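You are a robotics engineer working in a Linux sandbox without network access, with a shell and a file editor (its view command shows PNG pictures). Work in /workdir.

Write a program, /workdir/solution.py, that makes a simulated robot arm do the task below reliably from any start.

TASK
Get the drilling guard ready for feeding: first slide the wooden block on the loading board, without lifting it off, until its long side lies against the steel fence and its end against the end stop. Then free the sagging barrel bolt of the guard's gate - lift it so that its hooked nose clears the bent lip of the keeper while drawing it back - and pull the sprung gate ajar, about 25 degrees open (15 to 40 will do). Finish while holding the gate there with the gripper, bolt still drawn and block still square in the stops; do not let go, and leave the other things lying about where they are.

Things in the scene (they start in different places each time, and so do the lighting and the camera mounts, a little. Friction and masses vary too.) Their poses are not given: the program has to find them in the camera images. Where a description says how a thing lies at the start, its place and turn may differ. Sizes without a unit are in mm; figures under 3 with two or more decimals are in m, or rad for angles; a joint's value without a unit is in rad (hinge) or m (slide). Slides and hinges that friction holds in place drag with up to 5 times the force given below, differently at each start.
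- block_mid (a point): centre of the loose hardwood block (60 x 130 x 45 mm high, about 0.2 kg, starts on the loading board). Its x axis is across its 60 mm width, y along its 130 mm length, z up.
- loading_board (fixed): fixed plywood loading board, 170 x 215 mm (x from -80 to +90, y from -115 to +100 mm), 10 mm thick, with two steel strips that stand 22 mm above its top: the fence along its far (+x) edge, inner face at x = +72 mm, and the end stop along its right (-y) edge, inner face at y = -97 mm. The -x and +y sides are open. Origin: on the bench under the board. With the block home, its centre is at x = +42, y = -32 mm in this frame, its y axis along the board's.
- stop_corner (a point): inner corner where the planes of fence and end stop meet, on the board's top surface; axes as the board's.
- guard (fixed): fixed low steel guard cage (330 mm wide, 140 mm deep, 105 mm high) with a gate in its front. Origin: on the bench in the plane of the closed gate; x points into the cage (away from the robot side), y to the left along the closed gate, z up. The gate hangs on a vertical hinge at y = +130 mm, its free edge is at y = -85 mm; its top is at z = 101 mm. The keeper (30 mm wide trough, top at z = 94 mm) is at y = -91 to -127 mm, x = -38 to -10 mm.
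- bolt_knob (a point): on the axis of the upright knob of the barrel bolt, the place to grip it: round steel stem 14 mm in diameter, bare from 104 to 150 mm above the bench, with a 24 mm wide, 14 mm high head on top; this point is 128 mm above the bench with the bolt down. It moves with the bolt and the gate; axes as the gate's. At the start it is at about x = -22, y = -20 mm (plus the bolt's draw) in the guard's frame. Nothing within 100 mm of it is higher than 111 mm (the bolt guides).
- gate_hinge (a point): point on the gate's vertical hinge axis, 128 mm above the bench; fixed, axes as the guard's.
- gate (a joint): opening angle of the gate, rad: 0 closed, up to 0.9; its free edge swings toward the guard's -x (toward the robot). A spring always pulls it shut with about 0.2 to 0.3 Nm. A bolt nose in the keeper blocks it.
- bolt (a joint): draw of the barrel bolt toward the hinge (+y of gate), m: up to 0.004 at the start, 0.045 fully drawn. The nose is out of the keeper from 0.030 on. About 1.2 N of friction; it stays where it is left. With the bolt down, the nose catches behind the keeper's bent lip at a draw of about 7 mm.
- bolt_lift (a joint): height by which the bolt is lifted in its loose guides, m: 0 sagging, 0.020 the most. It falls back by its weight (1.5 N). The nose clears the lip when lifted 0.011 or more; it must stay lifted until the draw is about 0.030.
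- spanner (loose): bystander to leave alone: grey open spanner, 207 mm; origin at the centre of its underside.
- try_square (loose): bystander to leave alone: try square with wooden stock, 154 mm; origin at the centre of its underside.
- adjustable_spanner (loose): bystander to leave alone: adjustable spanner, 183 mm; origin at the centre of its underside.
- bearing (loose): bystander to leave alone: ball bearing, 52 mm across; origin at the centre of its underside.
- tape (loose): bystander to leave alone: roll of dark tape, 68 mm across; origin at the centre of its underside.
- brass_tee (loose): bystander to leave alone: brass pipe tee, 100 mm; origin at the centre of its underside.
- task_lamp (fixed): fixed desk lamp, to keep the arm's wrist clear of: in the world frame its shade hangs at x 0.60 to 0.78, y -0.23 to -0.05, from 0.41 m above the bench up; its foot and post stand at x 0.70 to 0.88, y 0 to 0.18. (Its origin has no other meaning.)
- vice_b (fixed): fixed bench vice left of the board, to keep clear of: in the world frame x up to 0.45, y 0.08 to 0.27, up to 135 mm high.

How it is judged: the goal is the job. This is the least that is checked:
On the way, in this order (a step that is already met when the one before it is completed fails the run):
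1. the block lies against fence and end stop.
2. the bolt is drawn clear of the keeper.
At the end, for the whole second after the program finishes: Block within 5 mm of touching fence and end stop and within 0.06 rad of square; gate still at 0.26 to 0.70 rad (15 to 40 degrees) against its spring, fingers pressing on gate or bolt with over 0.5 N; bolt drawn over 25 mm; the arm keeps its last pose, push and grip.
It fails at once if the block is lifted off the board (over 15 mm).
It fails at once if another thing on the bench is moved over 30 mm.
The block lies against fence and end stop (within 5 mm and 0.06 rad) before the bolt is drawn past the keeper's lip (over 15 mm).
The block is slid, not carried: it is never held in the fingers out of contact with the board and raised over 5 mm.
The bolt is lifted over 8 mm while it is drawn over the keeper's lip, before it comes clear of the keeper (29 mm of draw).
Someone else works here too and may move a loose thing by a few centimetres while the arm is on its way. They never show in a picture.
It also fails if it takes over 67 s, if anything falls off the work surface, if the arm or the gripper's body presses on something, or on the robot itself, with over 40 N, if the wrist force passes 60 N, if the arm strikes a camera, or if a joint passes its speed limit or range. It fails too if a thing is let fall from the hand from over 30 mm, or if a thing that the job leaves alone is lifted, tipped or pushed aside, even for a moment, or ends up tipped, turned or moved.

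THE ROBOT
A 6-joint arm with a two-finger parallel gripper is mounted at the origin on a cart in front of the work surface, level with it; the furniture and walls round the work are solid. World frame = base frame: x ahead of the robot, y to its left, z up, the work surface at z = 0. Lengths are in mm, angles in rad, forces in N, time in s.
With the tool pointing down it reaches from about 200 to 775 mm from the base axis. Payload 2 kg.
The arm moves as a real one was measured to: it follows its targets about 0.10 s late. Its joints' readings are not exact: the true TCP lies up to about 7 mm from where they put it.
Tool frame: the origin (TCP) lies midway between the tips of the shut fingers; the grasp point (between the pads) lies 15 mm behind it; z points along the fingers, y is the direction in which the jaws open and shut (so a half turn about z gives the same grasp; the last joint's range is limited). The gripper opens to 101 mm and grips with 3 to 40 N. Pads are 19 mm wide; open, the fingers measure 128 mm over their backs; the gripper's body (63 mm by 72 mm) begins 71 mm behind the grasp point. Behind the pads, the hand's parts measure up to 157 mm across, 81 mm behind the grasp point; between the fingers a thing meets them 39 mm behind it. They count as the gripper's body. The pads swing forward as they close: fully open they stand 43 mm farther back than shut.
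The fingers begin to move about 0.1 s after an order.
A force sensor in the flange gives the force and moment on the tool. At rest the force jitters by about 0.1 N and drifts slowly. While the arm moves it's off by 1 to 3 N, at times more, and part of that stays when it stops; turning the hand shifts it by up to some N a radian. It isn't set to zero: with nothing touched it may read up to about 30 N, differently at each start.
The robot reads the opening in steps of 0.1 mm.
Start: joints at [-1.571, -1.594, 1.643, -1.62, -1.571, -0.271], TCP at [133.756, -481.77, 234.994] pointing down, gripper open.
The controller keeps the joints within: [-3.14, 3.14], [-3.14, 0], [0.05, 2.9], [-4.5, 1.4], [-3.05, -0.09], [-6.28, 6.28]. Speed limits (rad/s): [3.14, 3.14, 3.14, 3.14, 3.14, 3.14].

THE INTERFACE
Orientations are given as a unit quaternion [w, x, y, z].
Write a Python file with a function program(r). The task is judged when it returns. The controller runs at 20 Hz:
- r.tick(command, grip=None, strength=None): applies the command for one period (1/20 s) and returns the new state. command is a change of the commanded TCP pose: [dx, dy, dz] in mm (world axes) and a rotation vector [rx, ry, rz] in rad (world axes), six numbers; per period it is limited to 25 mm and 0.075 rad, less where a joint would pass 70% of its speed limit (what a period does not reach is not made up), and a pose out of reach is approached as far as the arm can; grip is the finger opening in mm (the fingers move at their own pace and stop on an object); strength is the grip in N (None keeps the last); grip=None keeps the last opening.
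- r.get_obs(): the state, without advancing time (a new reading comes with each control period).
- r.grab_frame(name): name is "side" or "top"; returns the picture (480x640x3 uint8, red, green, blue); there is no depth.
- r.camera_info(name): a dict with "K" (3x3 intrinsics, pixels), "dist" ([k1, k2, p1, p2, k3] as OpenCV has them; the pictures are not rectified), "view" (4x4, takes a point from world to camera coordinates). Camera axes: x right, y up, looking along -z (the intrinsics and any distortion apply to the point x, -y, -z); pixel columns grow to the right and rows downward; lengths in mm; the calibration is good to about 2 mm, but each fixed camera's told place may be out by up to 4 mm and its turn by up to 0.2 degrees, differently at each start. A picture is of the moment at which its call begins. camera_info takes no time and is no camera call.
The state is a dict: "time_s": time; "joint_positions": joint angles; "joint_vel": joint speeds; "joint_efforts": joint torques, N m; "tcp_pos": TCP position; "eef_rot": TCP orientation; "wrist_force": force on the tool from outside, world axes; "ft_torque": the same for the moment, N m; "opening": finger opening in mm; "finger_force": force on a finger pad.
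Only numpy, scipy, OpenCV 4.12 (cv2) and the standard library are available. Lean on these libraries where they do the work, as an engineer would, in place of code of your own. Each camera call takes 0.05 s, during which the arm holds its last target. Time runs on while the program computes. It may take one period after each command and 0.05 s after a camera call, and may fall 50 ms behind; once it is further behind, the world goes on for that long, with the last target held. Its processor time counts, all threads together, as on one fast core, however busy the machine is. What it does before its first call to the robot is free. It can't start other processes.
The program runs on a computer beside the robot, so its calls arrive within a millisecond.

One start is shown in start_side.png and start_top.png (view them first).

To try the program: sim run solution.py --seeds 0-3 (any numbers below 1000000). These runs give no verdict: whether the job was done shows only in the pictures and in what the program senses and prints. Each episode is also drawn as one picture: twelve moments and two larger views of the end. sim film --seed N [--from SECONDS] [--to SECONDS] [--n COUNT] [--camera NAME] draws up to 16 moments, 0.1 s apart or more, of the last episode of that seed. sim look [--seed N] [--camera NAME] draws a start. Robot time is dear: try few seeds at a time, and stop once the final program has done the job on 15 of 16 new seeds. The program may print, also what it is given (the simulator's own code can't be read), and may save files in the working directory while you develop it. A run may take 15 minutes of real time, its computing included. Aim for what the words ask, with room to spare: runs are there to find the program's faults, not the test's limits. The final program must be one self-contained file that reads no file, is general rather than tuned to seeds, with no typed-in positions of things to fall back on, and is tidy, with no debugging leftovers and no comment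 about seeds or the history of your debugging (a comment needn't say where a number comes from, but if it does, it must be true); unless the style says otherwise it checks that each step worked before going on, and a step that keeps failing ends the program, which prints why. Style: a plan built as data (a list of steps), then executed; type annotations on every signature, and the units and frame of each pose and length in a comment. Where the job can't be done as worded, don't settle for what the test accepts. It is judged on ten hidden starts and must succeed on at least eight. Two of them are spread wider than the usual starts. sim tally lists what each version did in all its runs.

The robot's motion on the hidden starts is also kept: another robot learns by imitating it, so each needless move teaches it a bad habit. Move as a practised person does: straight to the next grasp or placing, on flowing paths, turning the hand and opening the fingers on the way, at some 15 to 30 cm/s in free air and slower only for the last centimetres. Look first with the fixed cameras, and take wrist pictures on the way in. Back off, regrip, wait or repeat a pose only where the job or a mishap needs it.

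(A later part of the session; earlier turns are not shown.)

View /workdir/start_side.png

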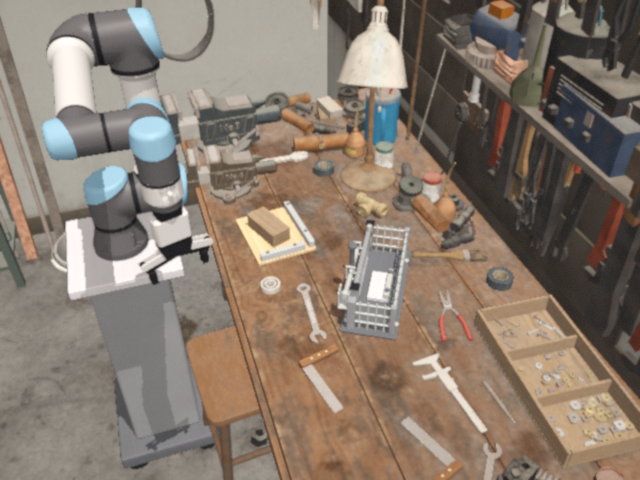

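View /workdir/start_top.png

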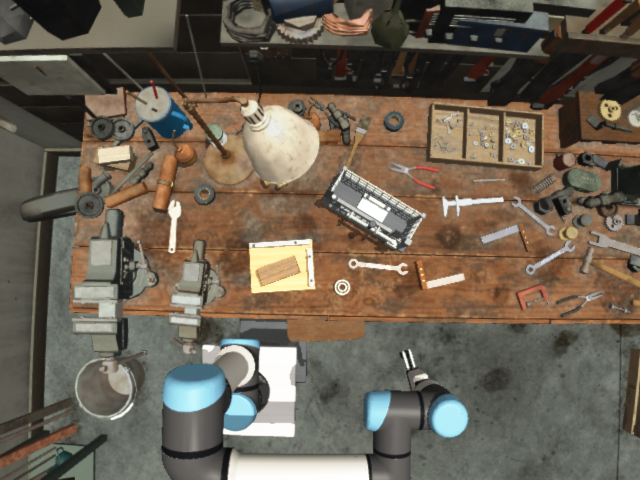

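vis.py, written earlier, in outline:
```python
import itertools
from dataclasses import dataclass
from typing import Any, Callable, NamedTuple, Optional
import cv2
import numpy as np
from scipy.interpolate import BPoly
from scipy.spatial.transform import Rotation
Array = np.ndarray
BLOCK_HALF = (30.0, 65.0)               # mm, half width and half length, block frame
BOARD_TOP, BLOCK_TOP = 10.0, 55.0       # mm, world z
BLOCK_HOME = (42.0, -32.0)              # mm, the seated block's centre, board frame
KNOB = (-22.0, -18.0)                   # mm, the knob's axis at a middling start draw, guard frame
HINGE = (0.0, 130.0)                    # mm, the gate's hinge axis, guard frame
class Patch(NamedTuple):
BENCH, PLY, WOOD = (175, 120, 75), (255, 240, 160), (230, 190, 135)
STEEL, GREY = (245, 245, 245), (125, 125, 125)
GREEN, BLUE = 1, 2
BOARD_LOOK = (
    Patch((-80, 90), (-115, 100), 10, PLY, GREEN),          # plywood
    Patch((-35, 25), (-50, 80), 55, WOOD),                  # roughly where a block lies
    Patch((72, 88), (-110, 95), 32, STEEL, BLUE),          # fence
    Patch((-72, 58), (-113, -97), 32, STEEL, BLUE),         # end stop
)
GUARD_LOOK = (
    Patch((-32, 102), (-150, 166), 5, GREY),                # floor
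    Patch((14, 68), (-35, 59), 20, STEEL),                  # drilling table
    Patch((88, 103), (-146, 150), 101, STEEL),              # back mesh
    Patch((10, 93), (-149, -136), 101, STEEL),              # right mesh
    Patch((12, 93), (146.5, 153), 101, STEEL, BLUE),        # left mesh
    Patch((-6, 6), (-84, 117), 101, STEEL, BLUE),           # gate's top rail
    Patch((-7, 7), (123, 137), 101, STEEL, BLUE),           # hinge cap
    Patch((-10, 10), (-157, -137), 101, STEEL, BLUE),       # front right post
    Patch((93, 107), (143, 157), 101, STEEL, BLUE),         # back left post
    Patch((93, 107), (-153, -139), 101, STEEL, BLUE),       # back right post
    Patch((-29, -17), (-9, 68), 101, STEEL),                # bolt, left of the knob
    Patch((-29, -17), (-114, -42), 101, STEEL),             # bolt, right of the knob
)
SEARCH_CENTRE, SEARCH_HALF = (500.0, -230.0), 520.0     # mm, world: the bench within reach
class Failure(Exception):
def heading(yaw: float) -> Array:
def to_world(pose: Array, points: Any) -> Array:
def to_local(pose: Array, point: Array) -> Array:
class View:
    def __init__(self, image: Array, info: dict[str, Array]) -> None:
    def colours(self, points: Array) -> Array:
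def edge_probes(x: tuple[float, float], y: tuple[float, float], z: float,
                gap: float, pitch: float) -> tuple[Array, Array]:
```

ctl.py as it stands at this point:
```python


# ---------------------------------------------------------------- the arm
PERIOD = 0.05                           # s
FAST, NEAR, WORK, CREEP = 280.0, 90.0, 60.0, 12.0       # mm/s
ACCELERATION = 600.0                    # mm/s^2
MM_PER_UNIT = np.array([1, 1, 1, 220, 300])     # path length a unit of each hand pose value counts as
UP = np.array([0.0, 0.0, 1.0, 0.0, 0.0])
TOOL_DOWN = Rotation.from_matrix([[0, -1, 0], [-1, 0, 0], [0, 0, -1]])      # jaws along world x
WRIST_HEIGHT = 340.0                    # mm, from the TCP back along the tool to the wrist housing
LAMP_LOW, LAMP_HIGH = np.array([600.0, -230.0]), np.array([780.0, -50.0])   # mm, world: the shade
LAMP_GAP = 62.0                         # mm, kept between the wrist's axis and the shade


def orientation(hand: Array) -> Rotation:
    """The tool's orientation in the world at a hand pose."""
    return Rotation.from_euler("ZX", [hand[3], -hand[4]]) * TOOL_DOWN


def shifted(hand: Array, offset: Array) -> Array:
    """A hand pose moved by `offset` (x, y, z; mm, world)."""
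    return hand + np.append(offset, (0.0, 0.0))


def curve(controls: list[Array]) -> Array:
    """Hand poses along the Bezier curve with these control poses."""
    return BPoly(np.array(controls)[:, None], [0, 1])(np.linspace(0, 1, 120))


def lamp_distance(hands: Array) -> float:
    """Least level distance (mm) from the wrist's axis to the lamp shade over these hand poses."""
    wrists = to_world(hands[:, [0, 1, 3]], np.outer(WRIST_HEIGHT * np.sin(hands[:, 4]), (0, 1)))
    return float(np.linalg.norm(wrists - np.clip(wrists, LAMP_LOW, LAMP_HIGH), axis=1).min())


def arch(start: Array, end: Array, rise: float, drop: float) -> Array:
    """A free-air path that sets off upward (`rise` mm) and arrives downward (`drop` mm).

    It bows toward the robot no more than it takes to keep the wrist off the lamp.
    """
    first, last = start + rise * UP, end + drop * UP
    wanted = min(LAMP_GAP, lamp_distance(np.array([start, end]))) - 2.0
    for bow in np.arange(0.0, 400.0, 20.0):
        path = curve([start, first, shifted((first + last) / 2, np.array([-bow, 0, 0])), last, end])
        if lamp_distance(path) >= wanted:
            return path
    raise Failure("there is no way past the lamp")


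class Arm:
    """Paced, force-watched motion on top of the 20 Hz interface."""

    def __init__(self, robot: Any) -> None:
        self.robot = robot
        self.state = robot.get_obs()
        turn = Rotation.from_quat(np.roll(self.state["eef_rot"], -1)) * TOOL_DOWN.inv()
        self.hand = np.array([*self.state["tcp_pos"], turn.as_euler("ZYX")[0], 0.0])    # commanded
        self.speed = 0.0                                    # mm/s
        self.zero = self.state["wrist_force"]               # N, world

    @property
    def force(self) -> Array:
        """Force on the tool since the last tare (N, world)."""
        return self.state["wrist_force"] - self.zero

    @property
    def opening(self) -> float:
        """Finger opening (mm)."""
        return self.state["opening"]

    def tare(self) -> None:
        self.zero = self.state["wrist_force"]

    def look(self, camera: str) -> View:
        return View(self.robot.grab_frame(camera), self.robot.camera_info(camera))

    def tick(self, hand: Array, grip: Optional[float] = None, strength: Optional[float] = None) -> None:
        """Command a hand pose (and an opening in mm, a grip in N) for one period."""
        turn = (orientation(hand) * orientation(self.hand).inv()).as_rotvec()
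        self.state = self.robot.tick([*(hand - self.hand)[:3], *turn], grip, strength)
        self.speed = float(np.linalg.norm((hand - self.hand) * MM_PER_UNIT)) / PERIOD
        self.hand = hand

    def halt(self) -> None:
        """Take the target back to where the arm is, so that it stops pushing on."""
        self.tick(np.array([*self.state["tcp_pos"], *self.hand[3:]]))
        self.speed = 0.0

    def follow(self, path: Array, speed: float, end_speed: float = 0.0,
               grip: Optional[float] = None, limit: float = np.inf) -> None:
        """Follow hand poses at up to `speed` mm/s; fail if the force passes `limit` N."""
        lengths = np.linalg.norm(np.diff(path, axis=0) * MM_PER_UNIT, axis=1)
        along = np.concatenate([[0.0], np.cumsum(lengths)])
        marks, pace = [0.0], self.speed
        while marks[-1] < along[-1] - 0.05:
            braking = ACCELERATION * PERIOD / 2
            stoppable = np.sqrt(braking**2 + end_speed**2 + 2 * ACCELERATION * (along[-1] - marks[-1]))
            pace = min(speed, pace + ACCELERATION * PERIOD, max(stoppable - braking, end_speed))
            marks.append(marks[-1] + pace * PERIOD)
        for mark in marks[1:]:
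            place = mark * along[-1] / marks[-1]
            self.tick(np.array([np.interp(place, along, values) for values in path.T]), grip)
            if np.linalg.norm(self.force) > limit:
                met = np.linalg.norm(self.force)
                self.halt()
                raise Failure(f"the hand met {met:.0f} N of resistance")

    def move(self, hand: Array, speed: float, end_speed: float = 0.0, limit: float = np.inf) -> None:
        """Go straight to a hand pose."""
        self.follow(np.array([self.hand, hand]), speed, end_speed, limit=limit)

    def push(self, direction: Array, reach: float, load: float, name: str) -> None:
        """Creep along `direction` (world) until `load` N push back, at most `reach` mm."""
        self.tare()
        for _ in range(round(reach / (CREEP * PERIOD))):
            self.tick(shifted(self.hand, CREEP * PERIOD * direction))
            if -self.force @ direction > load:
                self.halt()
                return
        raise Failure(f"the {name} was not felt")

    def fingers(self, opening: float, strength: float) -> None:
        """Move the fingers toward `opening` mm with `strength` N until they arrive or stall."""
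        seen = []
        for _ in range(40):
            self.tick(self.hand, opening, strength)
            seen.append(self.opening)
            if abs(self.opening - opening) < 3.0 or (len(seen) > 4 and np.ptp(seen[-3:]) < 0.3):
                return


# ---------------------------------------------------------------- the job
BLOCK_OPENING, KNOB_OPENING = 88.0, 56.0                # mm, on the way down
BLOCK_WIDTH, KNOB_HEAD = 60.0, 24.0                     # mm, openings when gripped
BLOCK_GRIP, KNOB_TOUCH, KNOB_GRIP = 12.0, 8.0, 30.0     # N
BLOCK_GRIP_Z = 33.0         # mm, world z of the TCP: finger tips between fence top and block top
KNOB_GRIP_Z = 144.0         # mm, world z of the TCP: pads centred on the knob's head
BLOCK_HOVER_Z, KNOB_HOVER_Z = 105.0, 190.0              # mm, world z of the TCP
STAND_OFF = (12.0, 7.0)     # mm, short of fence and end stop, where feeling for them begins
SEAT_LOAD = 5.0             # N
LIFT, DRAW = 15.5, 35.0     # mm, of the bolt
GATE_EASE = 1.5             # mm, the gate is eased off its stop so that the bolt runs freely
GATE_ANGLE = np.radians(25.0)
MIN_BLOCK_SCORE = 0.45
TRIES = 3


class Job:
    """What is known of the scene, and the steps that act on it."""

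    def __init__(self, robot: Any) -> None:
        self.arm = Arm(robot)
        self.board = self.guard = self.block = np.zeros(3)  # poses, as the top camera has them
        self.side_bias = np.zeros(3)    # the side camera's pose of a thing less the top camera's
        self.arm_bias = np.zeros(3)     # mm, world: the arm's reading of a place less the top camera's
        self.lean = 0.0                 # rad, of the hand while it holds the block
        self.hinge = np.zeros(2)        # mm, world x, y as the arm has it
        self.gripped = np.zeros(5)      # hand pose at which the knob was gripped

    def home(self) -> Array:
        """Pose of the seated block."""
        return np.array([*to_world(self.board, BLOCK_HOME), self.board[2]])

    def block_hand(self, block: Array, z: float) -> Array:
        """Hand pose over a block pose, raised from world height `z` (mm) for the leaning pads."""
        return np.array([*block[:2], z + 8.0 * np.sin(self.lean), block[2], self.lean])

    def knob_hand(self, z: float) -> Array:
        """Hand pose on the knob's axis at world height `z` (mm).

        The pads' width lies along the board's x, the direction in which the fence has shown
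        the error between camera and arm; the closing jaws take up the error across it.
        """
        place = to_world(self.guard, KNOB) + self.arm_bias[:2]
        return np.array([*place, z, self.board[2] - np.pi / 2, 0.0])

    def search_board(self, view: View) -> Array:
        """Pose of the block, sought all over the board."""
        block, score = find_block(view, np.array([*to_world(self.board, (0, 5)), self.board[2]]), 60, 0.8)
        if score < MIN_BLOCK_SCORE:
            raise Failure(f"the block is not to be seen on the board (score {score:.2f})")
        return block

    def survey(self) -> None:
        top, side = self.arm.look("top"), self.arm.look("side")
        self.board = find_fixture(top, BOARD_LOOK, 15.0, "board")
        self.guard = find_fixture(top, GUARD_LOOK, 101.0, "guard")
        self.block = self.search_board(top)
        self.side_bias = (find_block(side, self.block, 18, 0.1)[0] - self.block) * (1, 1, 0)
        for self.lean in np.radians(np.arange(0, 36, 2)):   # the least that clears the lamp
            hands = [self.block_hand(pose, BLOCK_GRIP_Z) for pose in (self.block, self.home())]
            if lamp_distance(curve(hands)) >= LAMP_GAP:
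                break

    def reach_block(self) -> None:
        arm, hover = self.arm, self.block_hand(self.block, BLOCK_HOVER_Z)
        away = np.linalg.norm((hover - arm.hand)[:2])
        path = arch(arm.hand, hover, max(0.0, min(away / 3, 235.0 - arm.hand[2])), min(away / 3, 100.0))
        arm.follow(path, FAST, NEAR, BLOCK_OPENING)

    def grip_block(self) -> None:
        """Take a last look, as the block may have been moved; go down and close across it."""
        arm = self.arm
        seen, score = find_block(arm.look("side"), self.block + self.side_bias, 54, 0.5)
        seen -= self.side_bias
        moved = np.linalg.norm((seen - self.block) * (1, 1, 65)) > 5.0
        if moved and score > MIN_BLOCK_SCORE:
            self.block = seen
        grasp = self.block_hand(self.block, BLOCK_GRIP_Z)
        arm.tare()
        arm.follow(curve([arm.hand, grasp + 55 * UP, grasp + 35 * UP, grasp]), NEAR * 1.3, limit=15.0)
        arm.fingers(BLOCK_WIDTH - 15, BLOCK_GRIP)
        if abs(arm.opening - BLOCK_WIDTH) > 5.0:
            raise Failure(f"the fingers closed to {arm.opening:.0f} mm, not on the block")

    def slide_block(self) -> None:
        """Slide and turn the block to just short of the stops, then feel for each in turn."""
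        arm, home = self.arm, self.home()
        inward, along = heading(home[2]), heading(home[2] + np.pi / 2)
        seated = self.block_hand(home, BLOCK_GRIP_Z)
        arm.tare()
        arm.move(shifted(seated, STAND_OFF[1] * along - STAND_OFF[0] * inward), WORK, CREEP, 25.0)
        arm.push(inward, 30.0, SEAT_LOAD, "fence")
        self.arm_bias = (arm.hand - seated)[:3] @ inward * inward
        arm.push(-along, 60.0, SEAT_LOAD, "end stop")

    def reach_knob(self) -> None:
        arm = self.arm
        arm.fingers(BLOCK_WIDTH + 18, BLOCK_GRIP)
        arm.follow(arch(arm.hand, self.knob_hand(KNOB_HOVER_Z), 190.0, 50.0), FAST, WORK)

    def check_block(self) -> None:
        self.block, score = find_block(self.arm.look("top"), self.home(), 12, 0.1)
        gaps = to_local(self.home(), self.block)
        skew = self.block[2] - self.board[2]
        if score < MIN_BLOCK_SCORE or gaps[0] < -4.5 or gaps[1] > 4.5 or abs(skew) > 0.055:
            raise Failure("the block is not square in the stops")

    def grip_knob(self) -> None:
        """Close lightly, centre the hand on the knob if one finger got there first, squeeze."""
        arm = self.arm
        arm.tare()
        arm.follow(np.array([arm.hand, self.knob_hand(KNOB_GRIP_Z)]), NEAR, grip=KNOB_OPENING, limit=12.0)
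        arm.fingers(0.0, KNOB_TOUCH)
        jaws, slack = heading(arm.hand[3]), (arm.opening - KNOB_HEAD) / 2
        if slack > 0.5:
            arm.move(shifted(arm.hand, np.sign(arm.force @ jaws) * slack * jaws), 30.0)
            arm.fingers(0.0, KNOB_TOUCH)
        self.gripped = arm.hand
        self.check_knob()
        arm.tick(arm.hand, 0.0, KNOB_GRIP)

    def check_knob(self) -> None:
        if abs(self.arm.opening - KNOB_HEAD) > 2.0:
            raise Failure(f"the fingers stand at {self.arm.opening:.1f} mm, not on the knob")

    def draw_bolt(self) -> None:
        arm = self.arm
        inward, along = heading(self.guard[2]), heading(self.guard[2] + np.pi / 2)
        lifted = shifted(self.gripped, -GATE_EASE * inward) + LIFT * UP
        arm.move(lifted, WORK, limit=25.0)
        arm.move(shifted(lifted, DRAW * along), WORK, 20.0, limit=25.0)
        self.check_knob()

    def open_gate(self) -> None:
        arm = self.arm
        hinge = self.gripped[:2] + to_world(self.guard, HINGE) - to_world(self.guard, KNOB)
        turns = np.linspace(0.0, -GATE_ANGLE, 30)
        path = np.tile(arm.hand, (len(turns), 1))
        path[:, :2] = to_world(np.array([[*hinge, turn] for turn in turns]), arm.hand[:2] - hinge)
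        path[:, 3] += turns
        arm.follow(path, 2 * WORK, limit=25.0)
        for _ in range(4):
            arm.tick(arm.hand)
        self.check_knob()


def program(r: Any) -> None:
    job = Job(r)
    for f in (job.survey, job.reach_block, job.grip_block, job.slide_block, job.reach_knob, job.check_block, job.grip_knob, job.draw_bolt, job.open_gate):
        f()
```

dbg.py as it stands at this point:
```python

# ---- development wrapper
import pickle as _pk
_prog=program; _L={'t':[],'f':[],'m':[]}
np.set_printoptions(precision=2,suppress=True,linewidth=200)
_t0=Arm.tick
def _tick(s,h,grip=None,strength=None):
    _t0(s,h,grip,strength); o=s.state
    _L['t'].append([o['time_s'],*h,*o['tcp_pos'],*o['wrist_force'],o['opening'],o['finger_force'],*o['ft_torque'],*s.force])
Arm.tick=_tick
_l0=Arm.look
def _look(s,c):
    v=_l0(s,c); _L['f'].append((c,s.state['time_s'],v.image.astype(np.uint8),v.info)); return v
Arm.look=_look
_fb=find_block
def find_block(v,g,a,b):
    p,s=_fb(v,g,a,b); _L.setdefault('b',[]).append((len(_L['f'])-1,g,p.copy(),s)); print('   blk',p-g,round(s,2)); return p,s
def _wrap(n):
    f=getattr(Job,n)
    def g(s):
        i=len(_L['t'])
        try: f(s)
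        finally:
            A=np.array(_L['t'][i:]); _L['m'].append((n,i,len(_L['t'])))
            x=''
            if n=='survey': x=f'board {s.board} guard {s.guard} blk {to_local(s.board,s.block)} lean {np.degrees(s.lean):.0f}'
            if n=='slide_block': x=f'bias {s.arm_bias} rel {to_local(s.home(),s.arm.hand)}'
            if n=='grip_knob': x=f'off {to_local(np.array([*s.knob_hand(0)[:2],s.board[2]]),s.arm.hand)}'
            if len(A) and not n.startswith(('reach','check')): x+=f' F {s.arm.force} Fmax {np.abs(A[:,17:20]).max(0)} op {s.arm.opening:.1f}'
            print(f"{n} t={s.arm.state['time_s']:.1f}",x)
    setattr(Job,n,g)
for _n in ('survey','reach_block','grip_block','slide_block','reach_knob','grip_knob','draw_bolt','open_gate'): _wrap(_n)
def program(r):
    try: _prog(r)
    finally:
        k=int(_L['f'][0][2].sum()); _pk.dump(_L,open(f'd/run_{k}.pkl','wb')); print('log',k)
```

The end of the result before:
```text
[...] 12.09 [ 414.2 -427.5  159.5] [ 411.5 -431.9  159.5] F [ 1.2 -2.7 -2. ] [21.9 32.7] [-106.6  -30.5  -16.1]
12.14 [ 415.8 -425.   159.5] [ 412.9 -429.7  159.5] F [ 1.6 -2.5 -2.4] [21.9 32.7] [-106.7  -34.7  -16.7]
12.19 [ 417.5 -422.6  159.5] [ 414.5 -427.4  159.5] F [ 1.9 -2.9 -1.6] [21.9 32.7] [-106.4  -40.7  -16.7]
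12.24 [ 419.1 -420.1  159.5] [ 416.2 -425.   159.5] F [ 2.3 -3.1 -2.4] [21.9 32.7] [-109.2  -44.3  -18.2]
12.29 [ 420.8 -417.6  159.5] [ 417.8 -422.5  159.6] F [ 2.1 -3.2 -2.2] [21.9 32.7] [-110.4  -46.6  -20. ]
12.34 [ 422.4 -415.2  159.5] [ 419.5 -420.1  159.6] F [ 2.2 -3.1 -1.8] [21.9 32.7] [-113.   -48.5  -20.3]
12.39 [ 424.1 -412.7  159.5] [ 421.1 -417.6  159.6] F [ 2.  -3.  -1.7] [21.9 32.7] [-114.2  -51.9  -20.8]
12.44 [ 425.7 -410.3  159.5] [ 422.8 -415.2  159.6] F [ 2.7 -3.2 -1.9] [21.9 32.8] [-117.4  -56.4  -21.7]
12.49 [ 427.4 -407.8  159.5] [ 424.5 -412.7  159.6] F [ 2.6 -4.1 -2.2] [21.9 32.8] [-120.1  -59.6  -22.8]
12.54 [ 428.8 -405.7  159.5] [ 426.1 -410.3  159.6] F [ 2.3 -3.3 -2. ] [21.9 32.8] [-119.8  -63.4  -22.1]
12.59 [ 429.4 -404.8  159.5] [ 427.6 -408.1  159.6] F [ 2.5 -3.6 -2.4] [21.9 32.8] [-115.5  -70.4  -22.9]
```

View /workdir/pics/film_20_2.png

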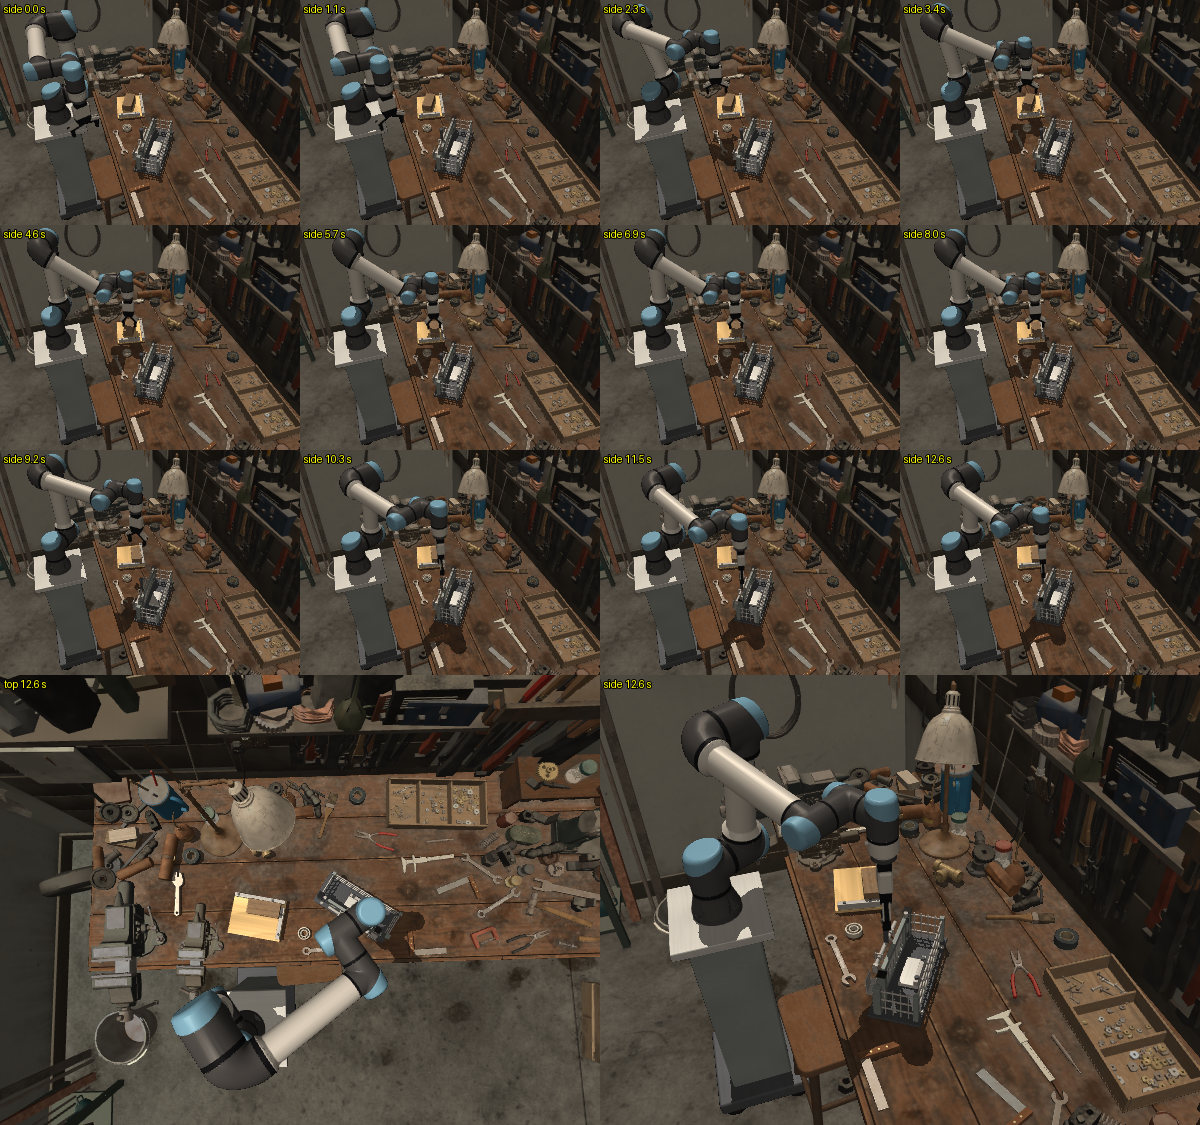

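```bash
cd /workdir; python3 - <<'E'
s=open('ctl.py').read()
def rep(a,b):
    global s
    assert s.count(a)==1,a
    s=s.replace(a,b)
rep('''        """Follow hand poses at up to `speed` mm/s; fail if the force passes `limit` N."""''',
'''        """Follow hand poses at up to `speed` mm/s; fail if the force passes `limit` N.

        The fingers go to `grip` mm on the way, once the hand is well clear of its start.
        """''')
rep('''            self.tick(np.array([np.interp(place, along, values) for values in path.T]), grip)
            if np.linalg.norm(self.force) > limit:
                met = np.linalg.norm(self.force)
''','''            hand = np.array([np.interp(place, along, values) for values in path.T])
            self.tick(hand, grip if place > along[-1] / 3 else None)
            met = np.linalg.norm(self.force)
            if met > limit:
''')
rep('''        self.tare()
        for _ in range(round(reach / (CREEP * PERIOD))):
            self.tick(shifted(self.hand, CREEP * PERIOD * direction))
''','''        across = np.cross(UP[:3], direction)
        for _ in range(round(reach / (CREEP * PERIOD))):
            give = YIELD * (self.force @ across) * across
            self.tick(shifted(self.hand, PERIOD * (CREEP * direction + give)))
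''')
rep('ACCELERATION = 600.0 ','YIELD = 0.15                            # mm/s per N of side force, while creeping\nACCELERATION = 600.0 ')
rep('''inward), WORK, CREEP, 25.0)
''','''inward), NEAR, CREEP, 25.0)
        arm.tare()
''')
rep('88.0, 56.0 ','88.0, 54.0 ')
rep("190.0, 50.0), FAST, WORK)","190.0, 50.0), FAST, NEAR, KNOB_OPENING)")
rep("arm.follow(np.array([arm.hand, self.knob_hand(KNOB_GRIP_Z)]), NEAR, grip=KNOB_OPENING, limit=12.0)","arm.move(self.knob_hand(KNOB_GRIP_Z), NEAR, limit=12.0)")
rep("if abs(self.arm.opening - KNOB_HEAD) > 2.0:","if not KNOB_HEAD - 5.0 < self.arm.opening < KNOB_HEAD + 2.0:    # the pads give a little")
rep('''        self.hinge = np.zeros(2)        # mm, world x, y as the arm has it
''','''        self.knob_misses = 0
''')
rep('''        place = to_world(self.guard, KNOB) + self.arm_bias[:2]
''','''        aside = KNOB_SEARCH[self.knob_misses % len(KNOB_SEARCH)] * heading(self.board[2])
        place = to_world(self.guard, KNOB) + (self.arm_bias + aside)[:2]
''')
rep("LIFT, DRAW =","KNOB_SEARCH = (0.0, 10.0, -10.0)        # mm along the pads' width, for one try after another\nLIFT, DRAW =")
s=s[:s.index('\ndef program')]
s+='''    def find_block_again(self) -> None:
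        """Let go, rise until the side camera sees past the hand, and look for the block."""
        arm = self.arm
        arm.fingers(BLOCK_OPENING, BLOCK_GRIP)
        arm.move(arm.hand + (KNOB_HOVER_Z - arm.hand[2]) * UP, FAST)
        self.block = self.search_board(arm.look("side")) - self.side_bias

    def find_unseated_block(self) -> None:
        self.block = self.search_board(self.arm.look("top"))

    def leave_knob(self) -> None:
        """Let go and rise over the place of the next try."""
        arm = self.arm
        self.knob_misses += 1
        arm.fingers(KNOB_OPENING, KNOB_TOUCH)
        hover = self.knob_hand(KNOB_HOVER_Z)
        arm.follow(curve([arm.hand, arm.hand + (hover[2] - arm.hand[2]) * UP, hover]), NEAR)

    def shut_bolt(self) -> None:
        """Take gate and bolt back the way they came, to be gripped afresh."""
        arm = self.arm
        arm.follow(np.array(arm.trail[::-1]), WORK, limit=40.0)
        self.leave_knob()


# ---------------------------------------------------------------- the plan
@dataclass(frozen=True)
class Step:
    name: str
    action: Callable[[], None]                      # raises Failure if it did not work
    recover: Optional[Callable[[], None]] = None    # run after a failure
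    resume: Optional[str] = None                    # step to go on from then; None ends the job


def make_plan(job: Job) -> list[Step]:
    return [
        Step("survey", job.survey, resume="survey"),
        Step("reach block", job.reach_block),
        Step("grip block", job.grip_block, job.find_block_again, "reach block"),
        Step("slide block home", job.slide_block, job.find_block_again, "reach block"),
        Step("reach knob", job.reach_knob),
        Step("check block", job.check_block, job.find_unseated_block, "reach block"),
        Step("grip knob", job.grip_knob, job.leave_knob, "grip knob"),
        Step("lift and draw bolt", job.draw_bolt, job.shut_bolt, "grip knob"),
        Step("pull gate ajar", job.open_gate, job.shut_bolt, "grip knob"),
        Step("check block at the end", job.check_block),
    ]


def execute(plan: list[Step]) -> None:
    """Run the steps in turn; raises Failure once one keeps failing or cannot be made good."""
    names = [step.name for step in plan]
    failures = dict.fromkeys(names, 0)
    index = 0
    while index < len(plan):
        step = plan[index]
        try:
            step.action()
            index += 1
        except Failure as failure:
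            failures[step.name] += 1
            if step.resume is None or failures[step.name] == TRIES:
                raise Failure(f"{step.name}: {failure}") from failure
            print(f"{step.name}: {failure}; trying again")
            if step.recover:
                step.recover()
            index = names.index(step.resume)


def program(r: Any) -> None:
    try:
        execute(make_plan(Job(r)))
        print("Done: block in the stops, bolt drawn, gate held ajar.")
    except Failure as failure:
        print(f"Stopped. {failure}")
'''
rep('''# N, world

''','''# N, world
        self.trail: list[Array] = []                        # hand poses commanded since it was cleared

''')
rep('''        self.hand = hand
''','''        self.hand = hand
        self.trail.append(hand)
''')
rep("        self.gripped = arm.hand\n","        self.gripped, arm.trail = arm.hand, []\n")
open('ctl.py','w').write(s)
E
cat vis.py ctl.py dbg.py > dev.py; sim run dev.py --seeds 0,10,9,4
```

```text
seed 0: ran (8.26 s, 0.36 s of it while the program computed)
  peaks (forces smoothed over 0.04 s; joint_speed as a share of its limit): {'wrist_N': 17.11, 'joint_speed': 0.37}
  printed:
       blk [-9.1  23.62 -0.09] 0.77
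       blk [-5.62 -4.38  0.02] 0.89
    survey t=0.0 board [ 522.06 -120.45   -0.24] guard [ 478.13 -436.41   -0.46] blk [-14.49  25.76] lean 32
    reach_block t=3.0 
       blk [-46.23 -34.45   0.07] 0.32
    grip_block t=4.2  F [0.37 0.92 3.13] Fmax [1.06 1.42 3.51] op 59.7
    slide_block t=6.7 bias [-0.04  0.01 -0.  ] rel [0.   3.32] F [ 3.17  8.79 -3.02] Fmax [9.2  8.79 6.15] op 59.7
    reach_knob t=7.0 
    Stopped. reach knob: there is no way past the lamp
    log 105841810
seed 10: ran (10.74 s, 0.44 s of it while the program computed)
  peaks (forces smoothed over 0.04 s; joint_speed as a share of its limit): {'wrist_N': 13.35, 'joint_speed': 0.3}
  printed:
       blk [-14.88  11.4    0.12] 0.84
       blk [-0.38  8.45  0.01] 0.88
    survey t=0.0 board [558.33 -52.    -0.18] guard [ 556.75 -381.65    0.03] blk [-16.65  13.61] lean 18
    reach_block t=3.2 
       blk [ -0.38 -22.75   0.03] 0.47
    grip_block t=4.5  F [0.09 0.5  6.45] Fmax [2.03 1.93 7.96] op 60.4
    slide_block t=9.2 bias [ 0.46 -0.08  0.  ] rel [  0.77 -24.12] F [0.76 9.87 1.03] Fmax [5.72 9.87 4.22] op 60.1
    reach_knob t=9.4 
    Stopped. reach knob: there is no way past the lamp
    log 111851822
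seed 9: ran (14.32 s, 0.33 s of it while the program computed)
  peaks (forces smoothed over 0.04 s; joint_speed as a share of its limit): {'wrist_N': 15.65, 'joint_speed': 0.23}
  printed:
       blk [-19.83   2.1    0.32] 0.83
       blk [-12.9   4.6  -0. ] 1.15
    survey t=0.0 board [491.02 -89.97   0.14] guard [ 562.05 -408.08    0.09] blk [-19.36   9.77] lean 0
    reach_block t=2.8 
       blk [ 0.23  0.   -0.  ] 0.84
    grip_block t=4.0  F [-1.26 -1.76  3.23] Fmax [2.81 2.48 3.23] op 59.7
    slide_block t=6.9 bias [-3.48 -0.48 -0.  ] rel [-3.67 -1.85] F [-3.29  9.29  2.9 ] Fmax [8.86 9.29 6.78] op 59.7
    reach_knob t=9.5 
       blk [-1.33 -1.38  0.  ] 0.87
    grip_knob t=10.7 off [0. 0.] F [ 0.65 -0.31  5.73] Fmax [1.12 1.62 5.73] op 21.9
    draw_bolt t=11.7  F [ 3.29 -0.95 -2.09] Fmax [3.39 2.21 4.08] op 21.9
    open_gate t=13.0  F [ 3.97 -2.18 -1.24] Fmax [4.55 2.63 1.98] op 21.9
       blk [-1.1  -1.38  0.  ] 0.87
    Done: block in the stops, bolt drawn, gate held ajar.
    log 101940701
seed 4: ran (10.1 s, 0.65 s of it while the program computed)
  peaks (forces smoothed over 0.04 s; joint_speed as a share of its limit): {'wrist_N': 20.68, 'joint_speed': 0.34}
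  printed:
       blk [-2.15 -0.22 -0.27] 0.66
       blk [-0.23 -0.82  0.01] 1.02
    survey t=0.0 board [548.45   2.21  -0.22] guard [ 569.77 -426.88    0.26] blk [-2.05  4.32] lean 10
    reach_block t=3.6 
       blk [32.12 38.35 -0.26] 0.26
    grip_block t=4.8  F [-1.38 -1.4   4.48] Fmax [2.36 2.07 5.77] op 59.7
    slide_block t=8.6 bias [ 7.67 -1.68  0.  ] rel [ 7.79 -3.18] F [ 2.2   7.57 -5.57] Fmax [12.14  7.57  7.89] op 59.7
    reach_knob t=8.8 
    Stopped. reach knob: there is no way past the lamp
    log 106170839
seed 0 drawn, picture: /workdir/pics/film_24_0.png
seed 4 drawn, picture: /workdir/pics/film_24_4.png
seed 9 drawn, picture: /workdir/pics/film_24_9.png
seed 10 drawn, picture: /workdir/pics/film_24_10.png
4 run
```

```bash
cd /workdir; cat > fr.py <<'E'
import pickle,sys,lib
from vis import *
o=[]
for k in sys.argv[1:]:
    L=pickle.load(open(f'd/run_{k}.pkl','rb'))
    for j,(fi,g,p,s) in enumerate(L['b']):
        if j==0: continue
        if j>3: break
        c,t,im,ci=L['f'][fi]; off=(lib.proj(ci,[*g[:2],60])-60).astype(int)
        im=cv2.resize(im[off[1]:off[1]+120,off[0]:off[0]+120],None,fx=3,fy=3,interpolation=cv2.INTER_CUBIC)
        for pose,col in((g,(0,0,255)),(p,(255,0,0))):
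            uv=(lib.proj(ci,to_world(pose,[(-30,-65,55),(30,-65,55),(30,65,55),(-30,65,55)]))-off+.5)*3-.5
            cv2.polylines(im,[(uv*16).astype(np.int32)],True,col,1,cv2.LINE_AA,4)
        cv2.putText(im,f'{k} {t:.1f} {s:.2f}',(5,15),0,.5,(0,255,0)); o.append(im)
while len(o)%5:o.append(o[0]*0)
lib.save('a.png',lib.grid(o,5))
E
python3 fr.py 105841810 111851822 106170839 101940701 104399778
```

View /workdir/a.png

View /workdir/pics/film_24_0.png

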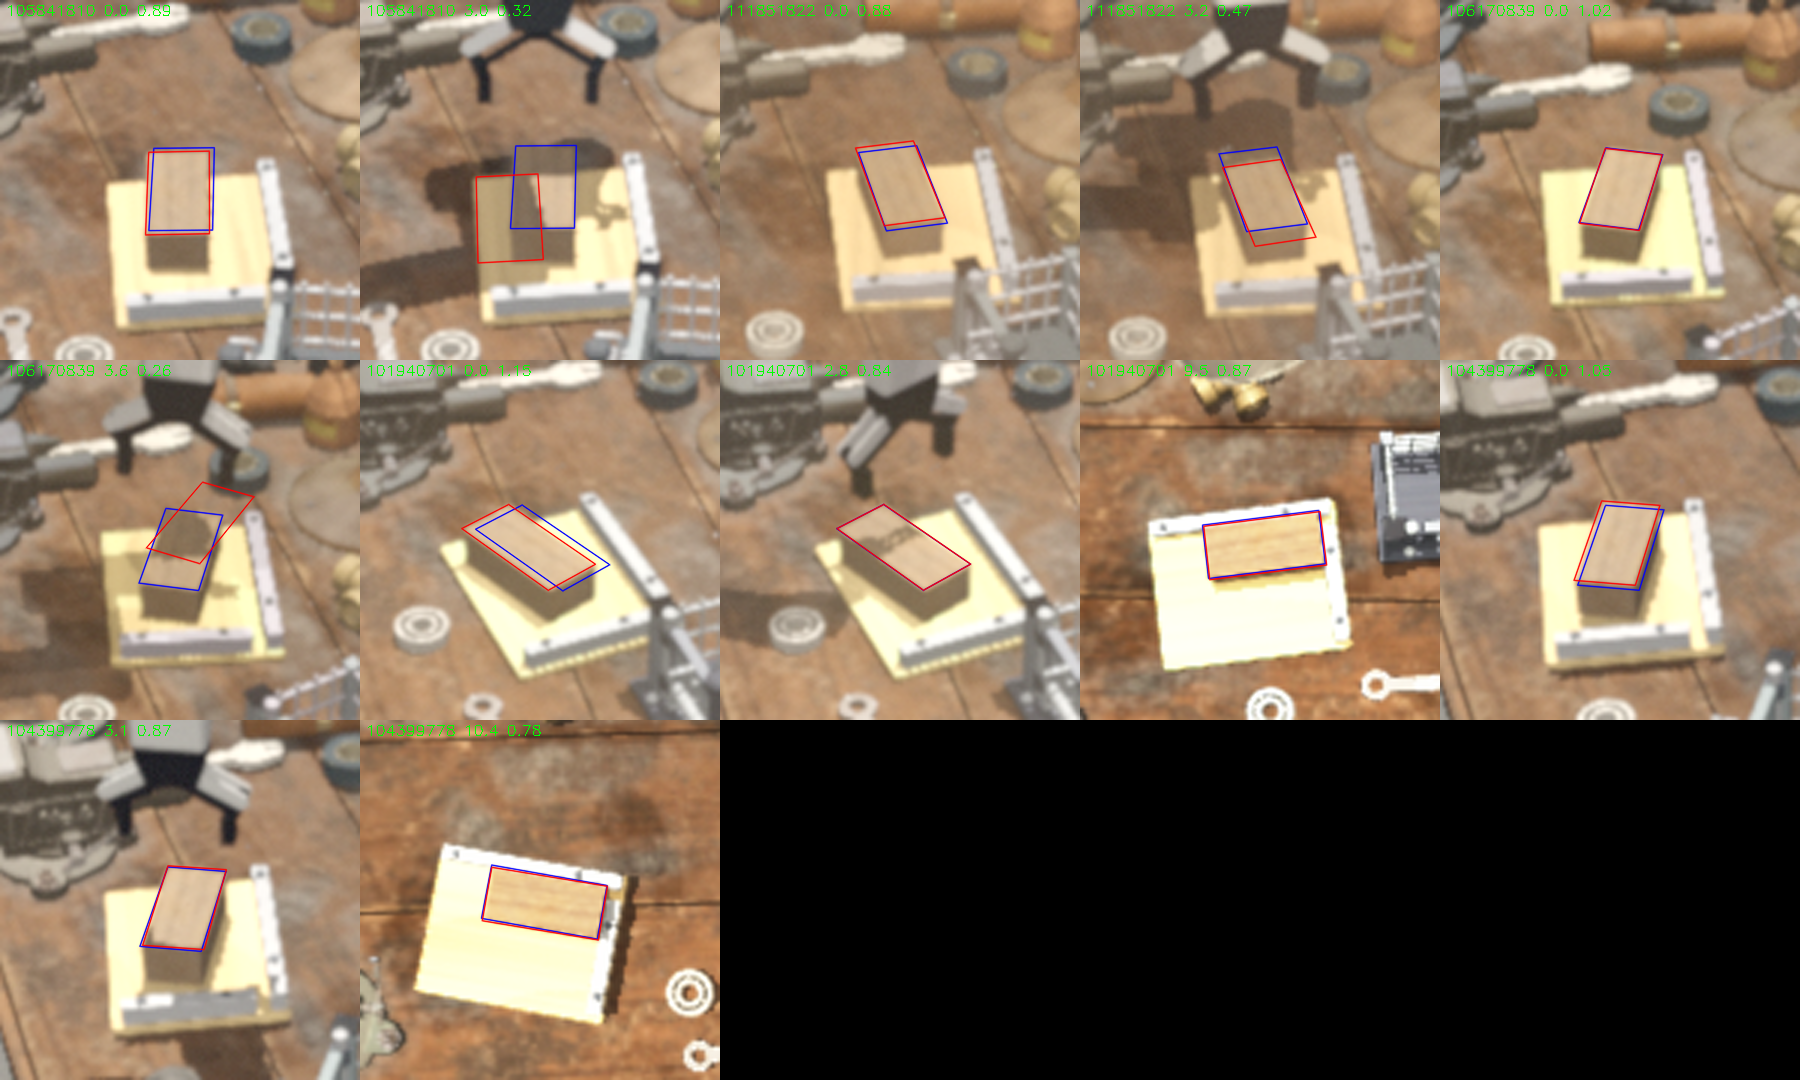

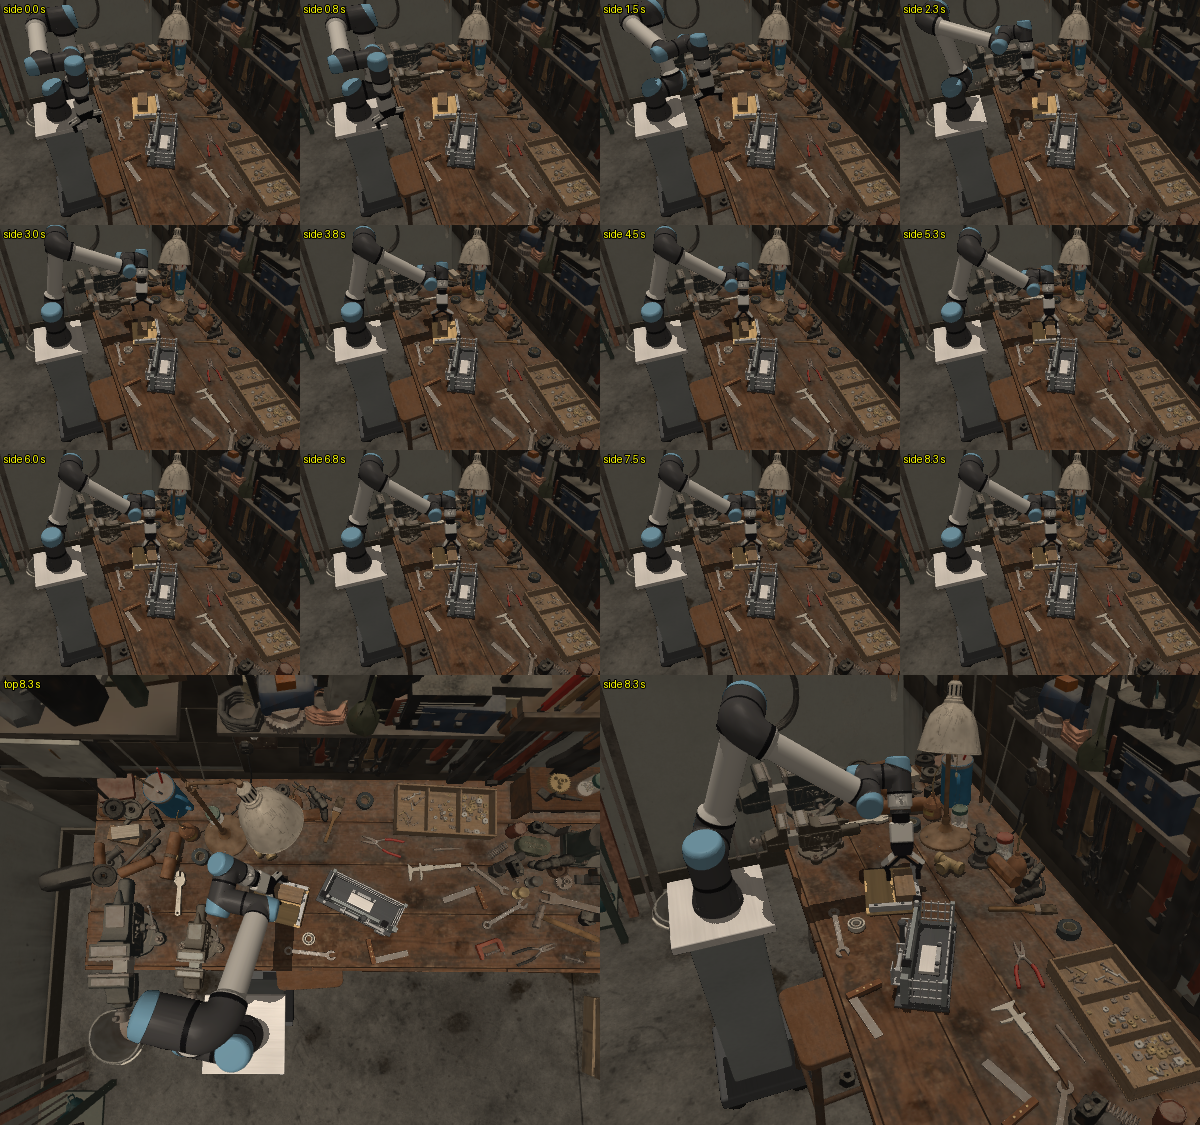

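```bash
cd /workdir; cat > ch.py <<'E'
import pickle,sys,lib
from vis import *
o=[]
for k in sys.argv[1:]:
    L=pickle.load(open(f'd/run_{k}.pkl','rb'))
    for j in (0,1,2):
        fi,g,p,s=L['b'][j]; fi=j
        c,t,im,ci=L['f'][fi]; off=(lib.proj(ci,[*g[:2],40])-45).astype(int)
        im=cv2.resize(im[off[1]:off[1]+90,off[0]:off[0]+90],None,fx=2.3,fy=2.3,interpolation=cv2.INTER_LINEAR).astype(float)+1
        l=np.log(im); a=l[...,1]-l[...,0]; b=l[...,1]-l[...,2]; 
        y=l[...,1]-.6*l[...,0]-.4*l[...,2]
        o+=[im,np.dstack([(a+.4)*600]*3),np.dstack([y*1000+100]*3)]
lib.save('a.png',lib.grid(o,9))
E
python3 ch.py 105841810 111851822 106170839 101940701 104399778
```

View /workdir/a.png

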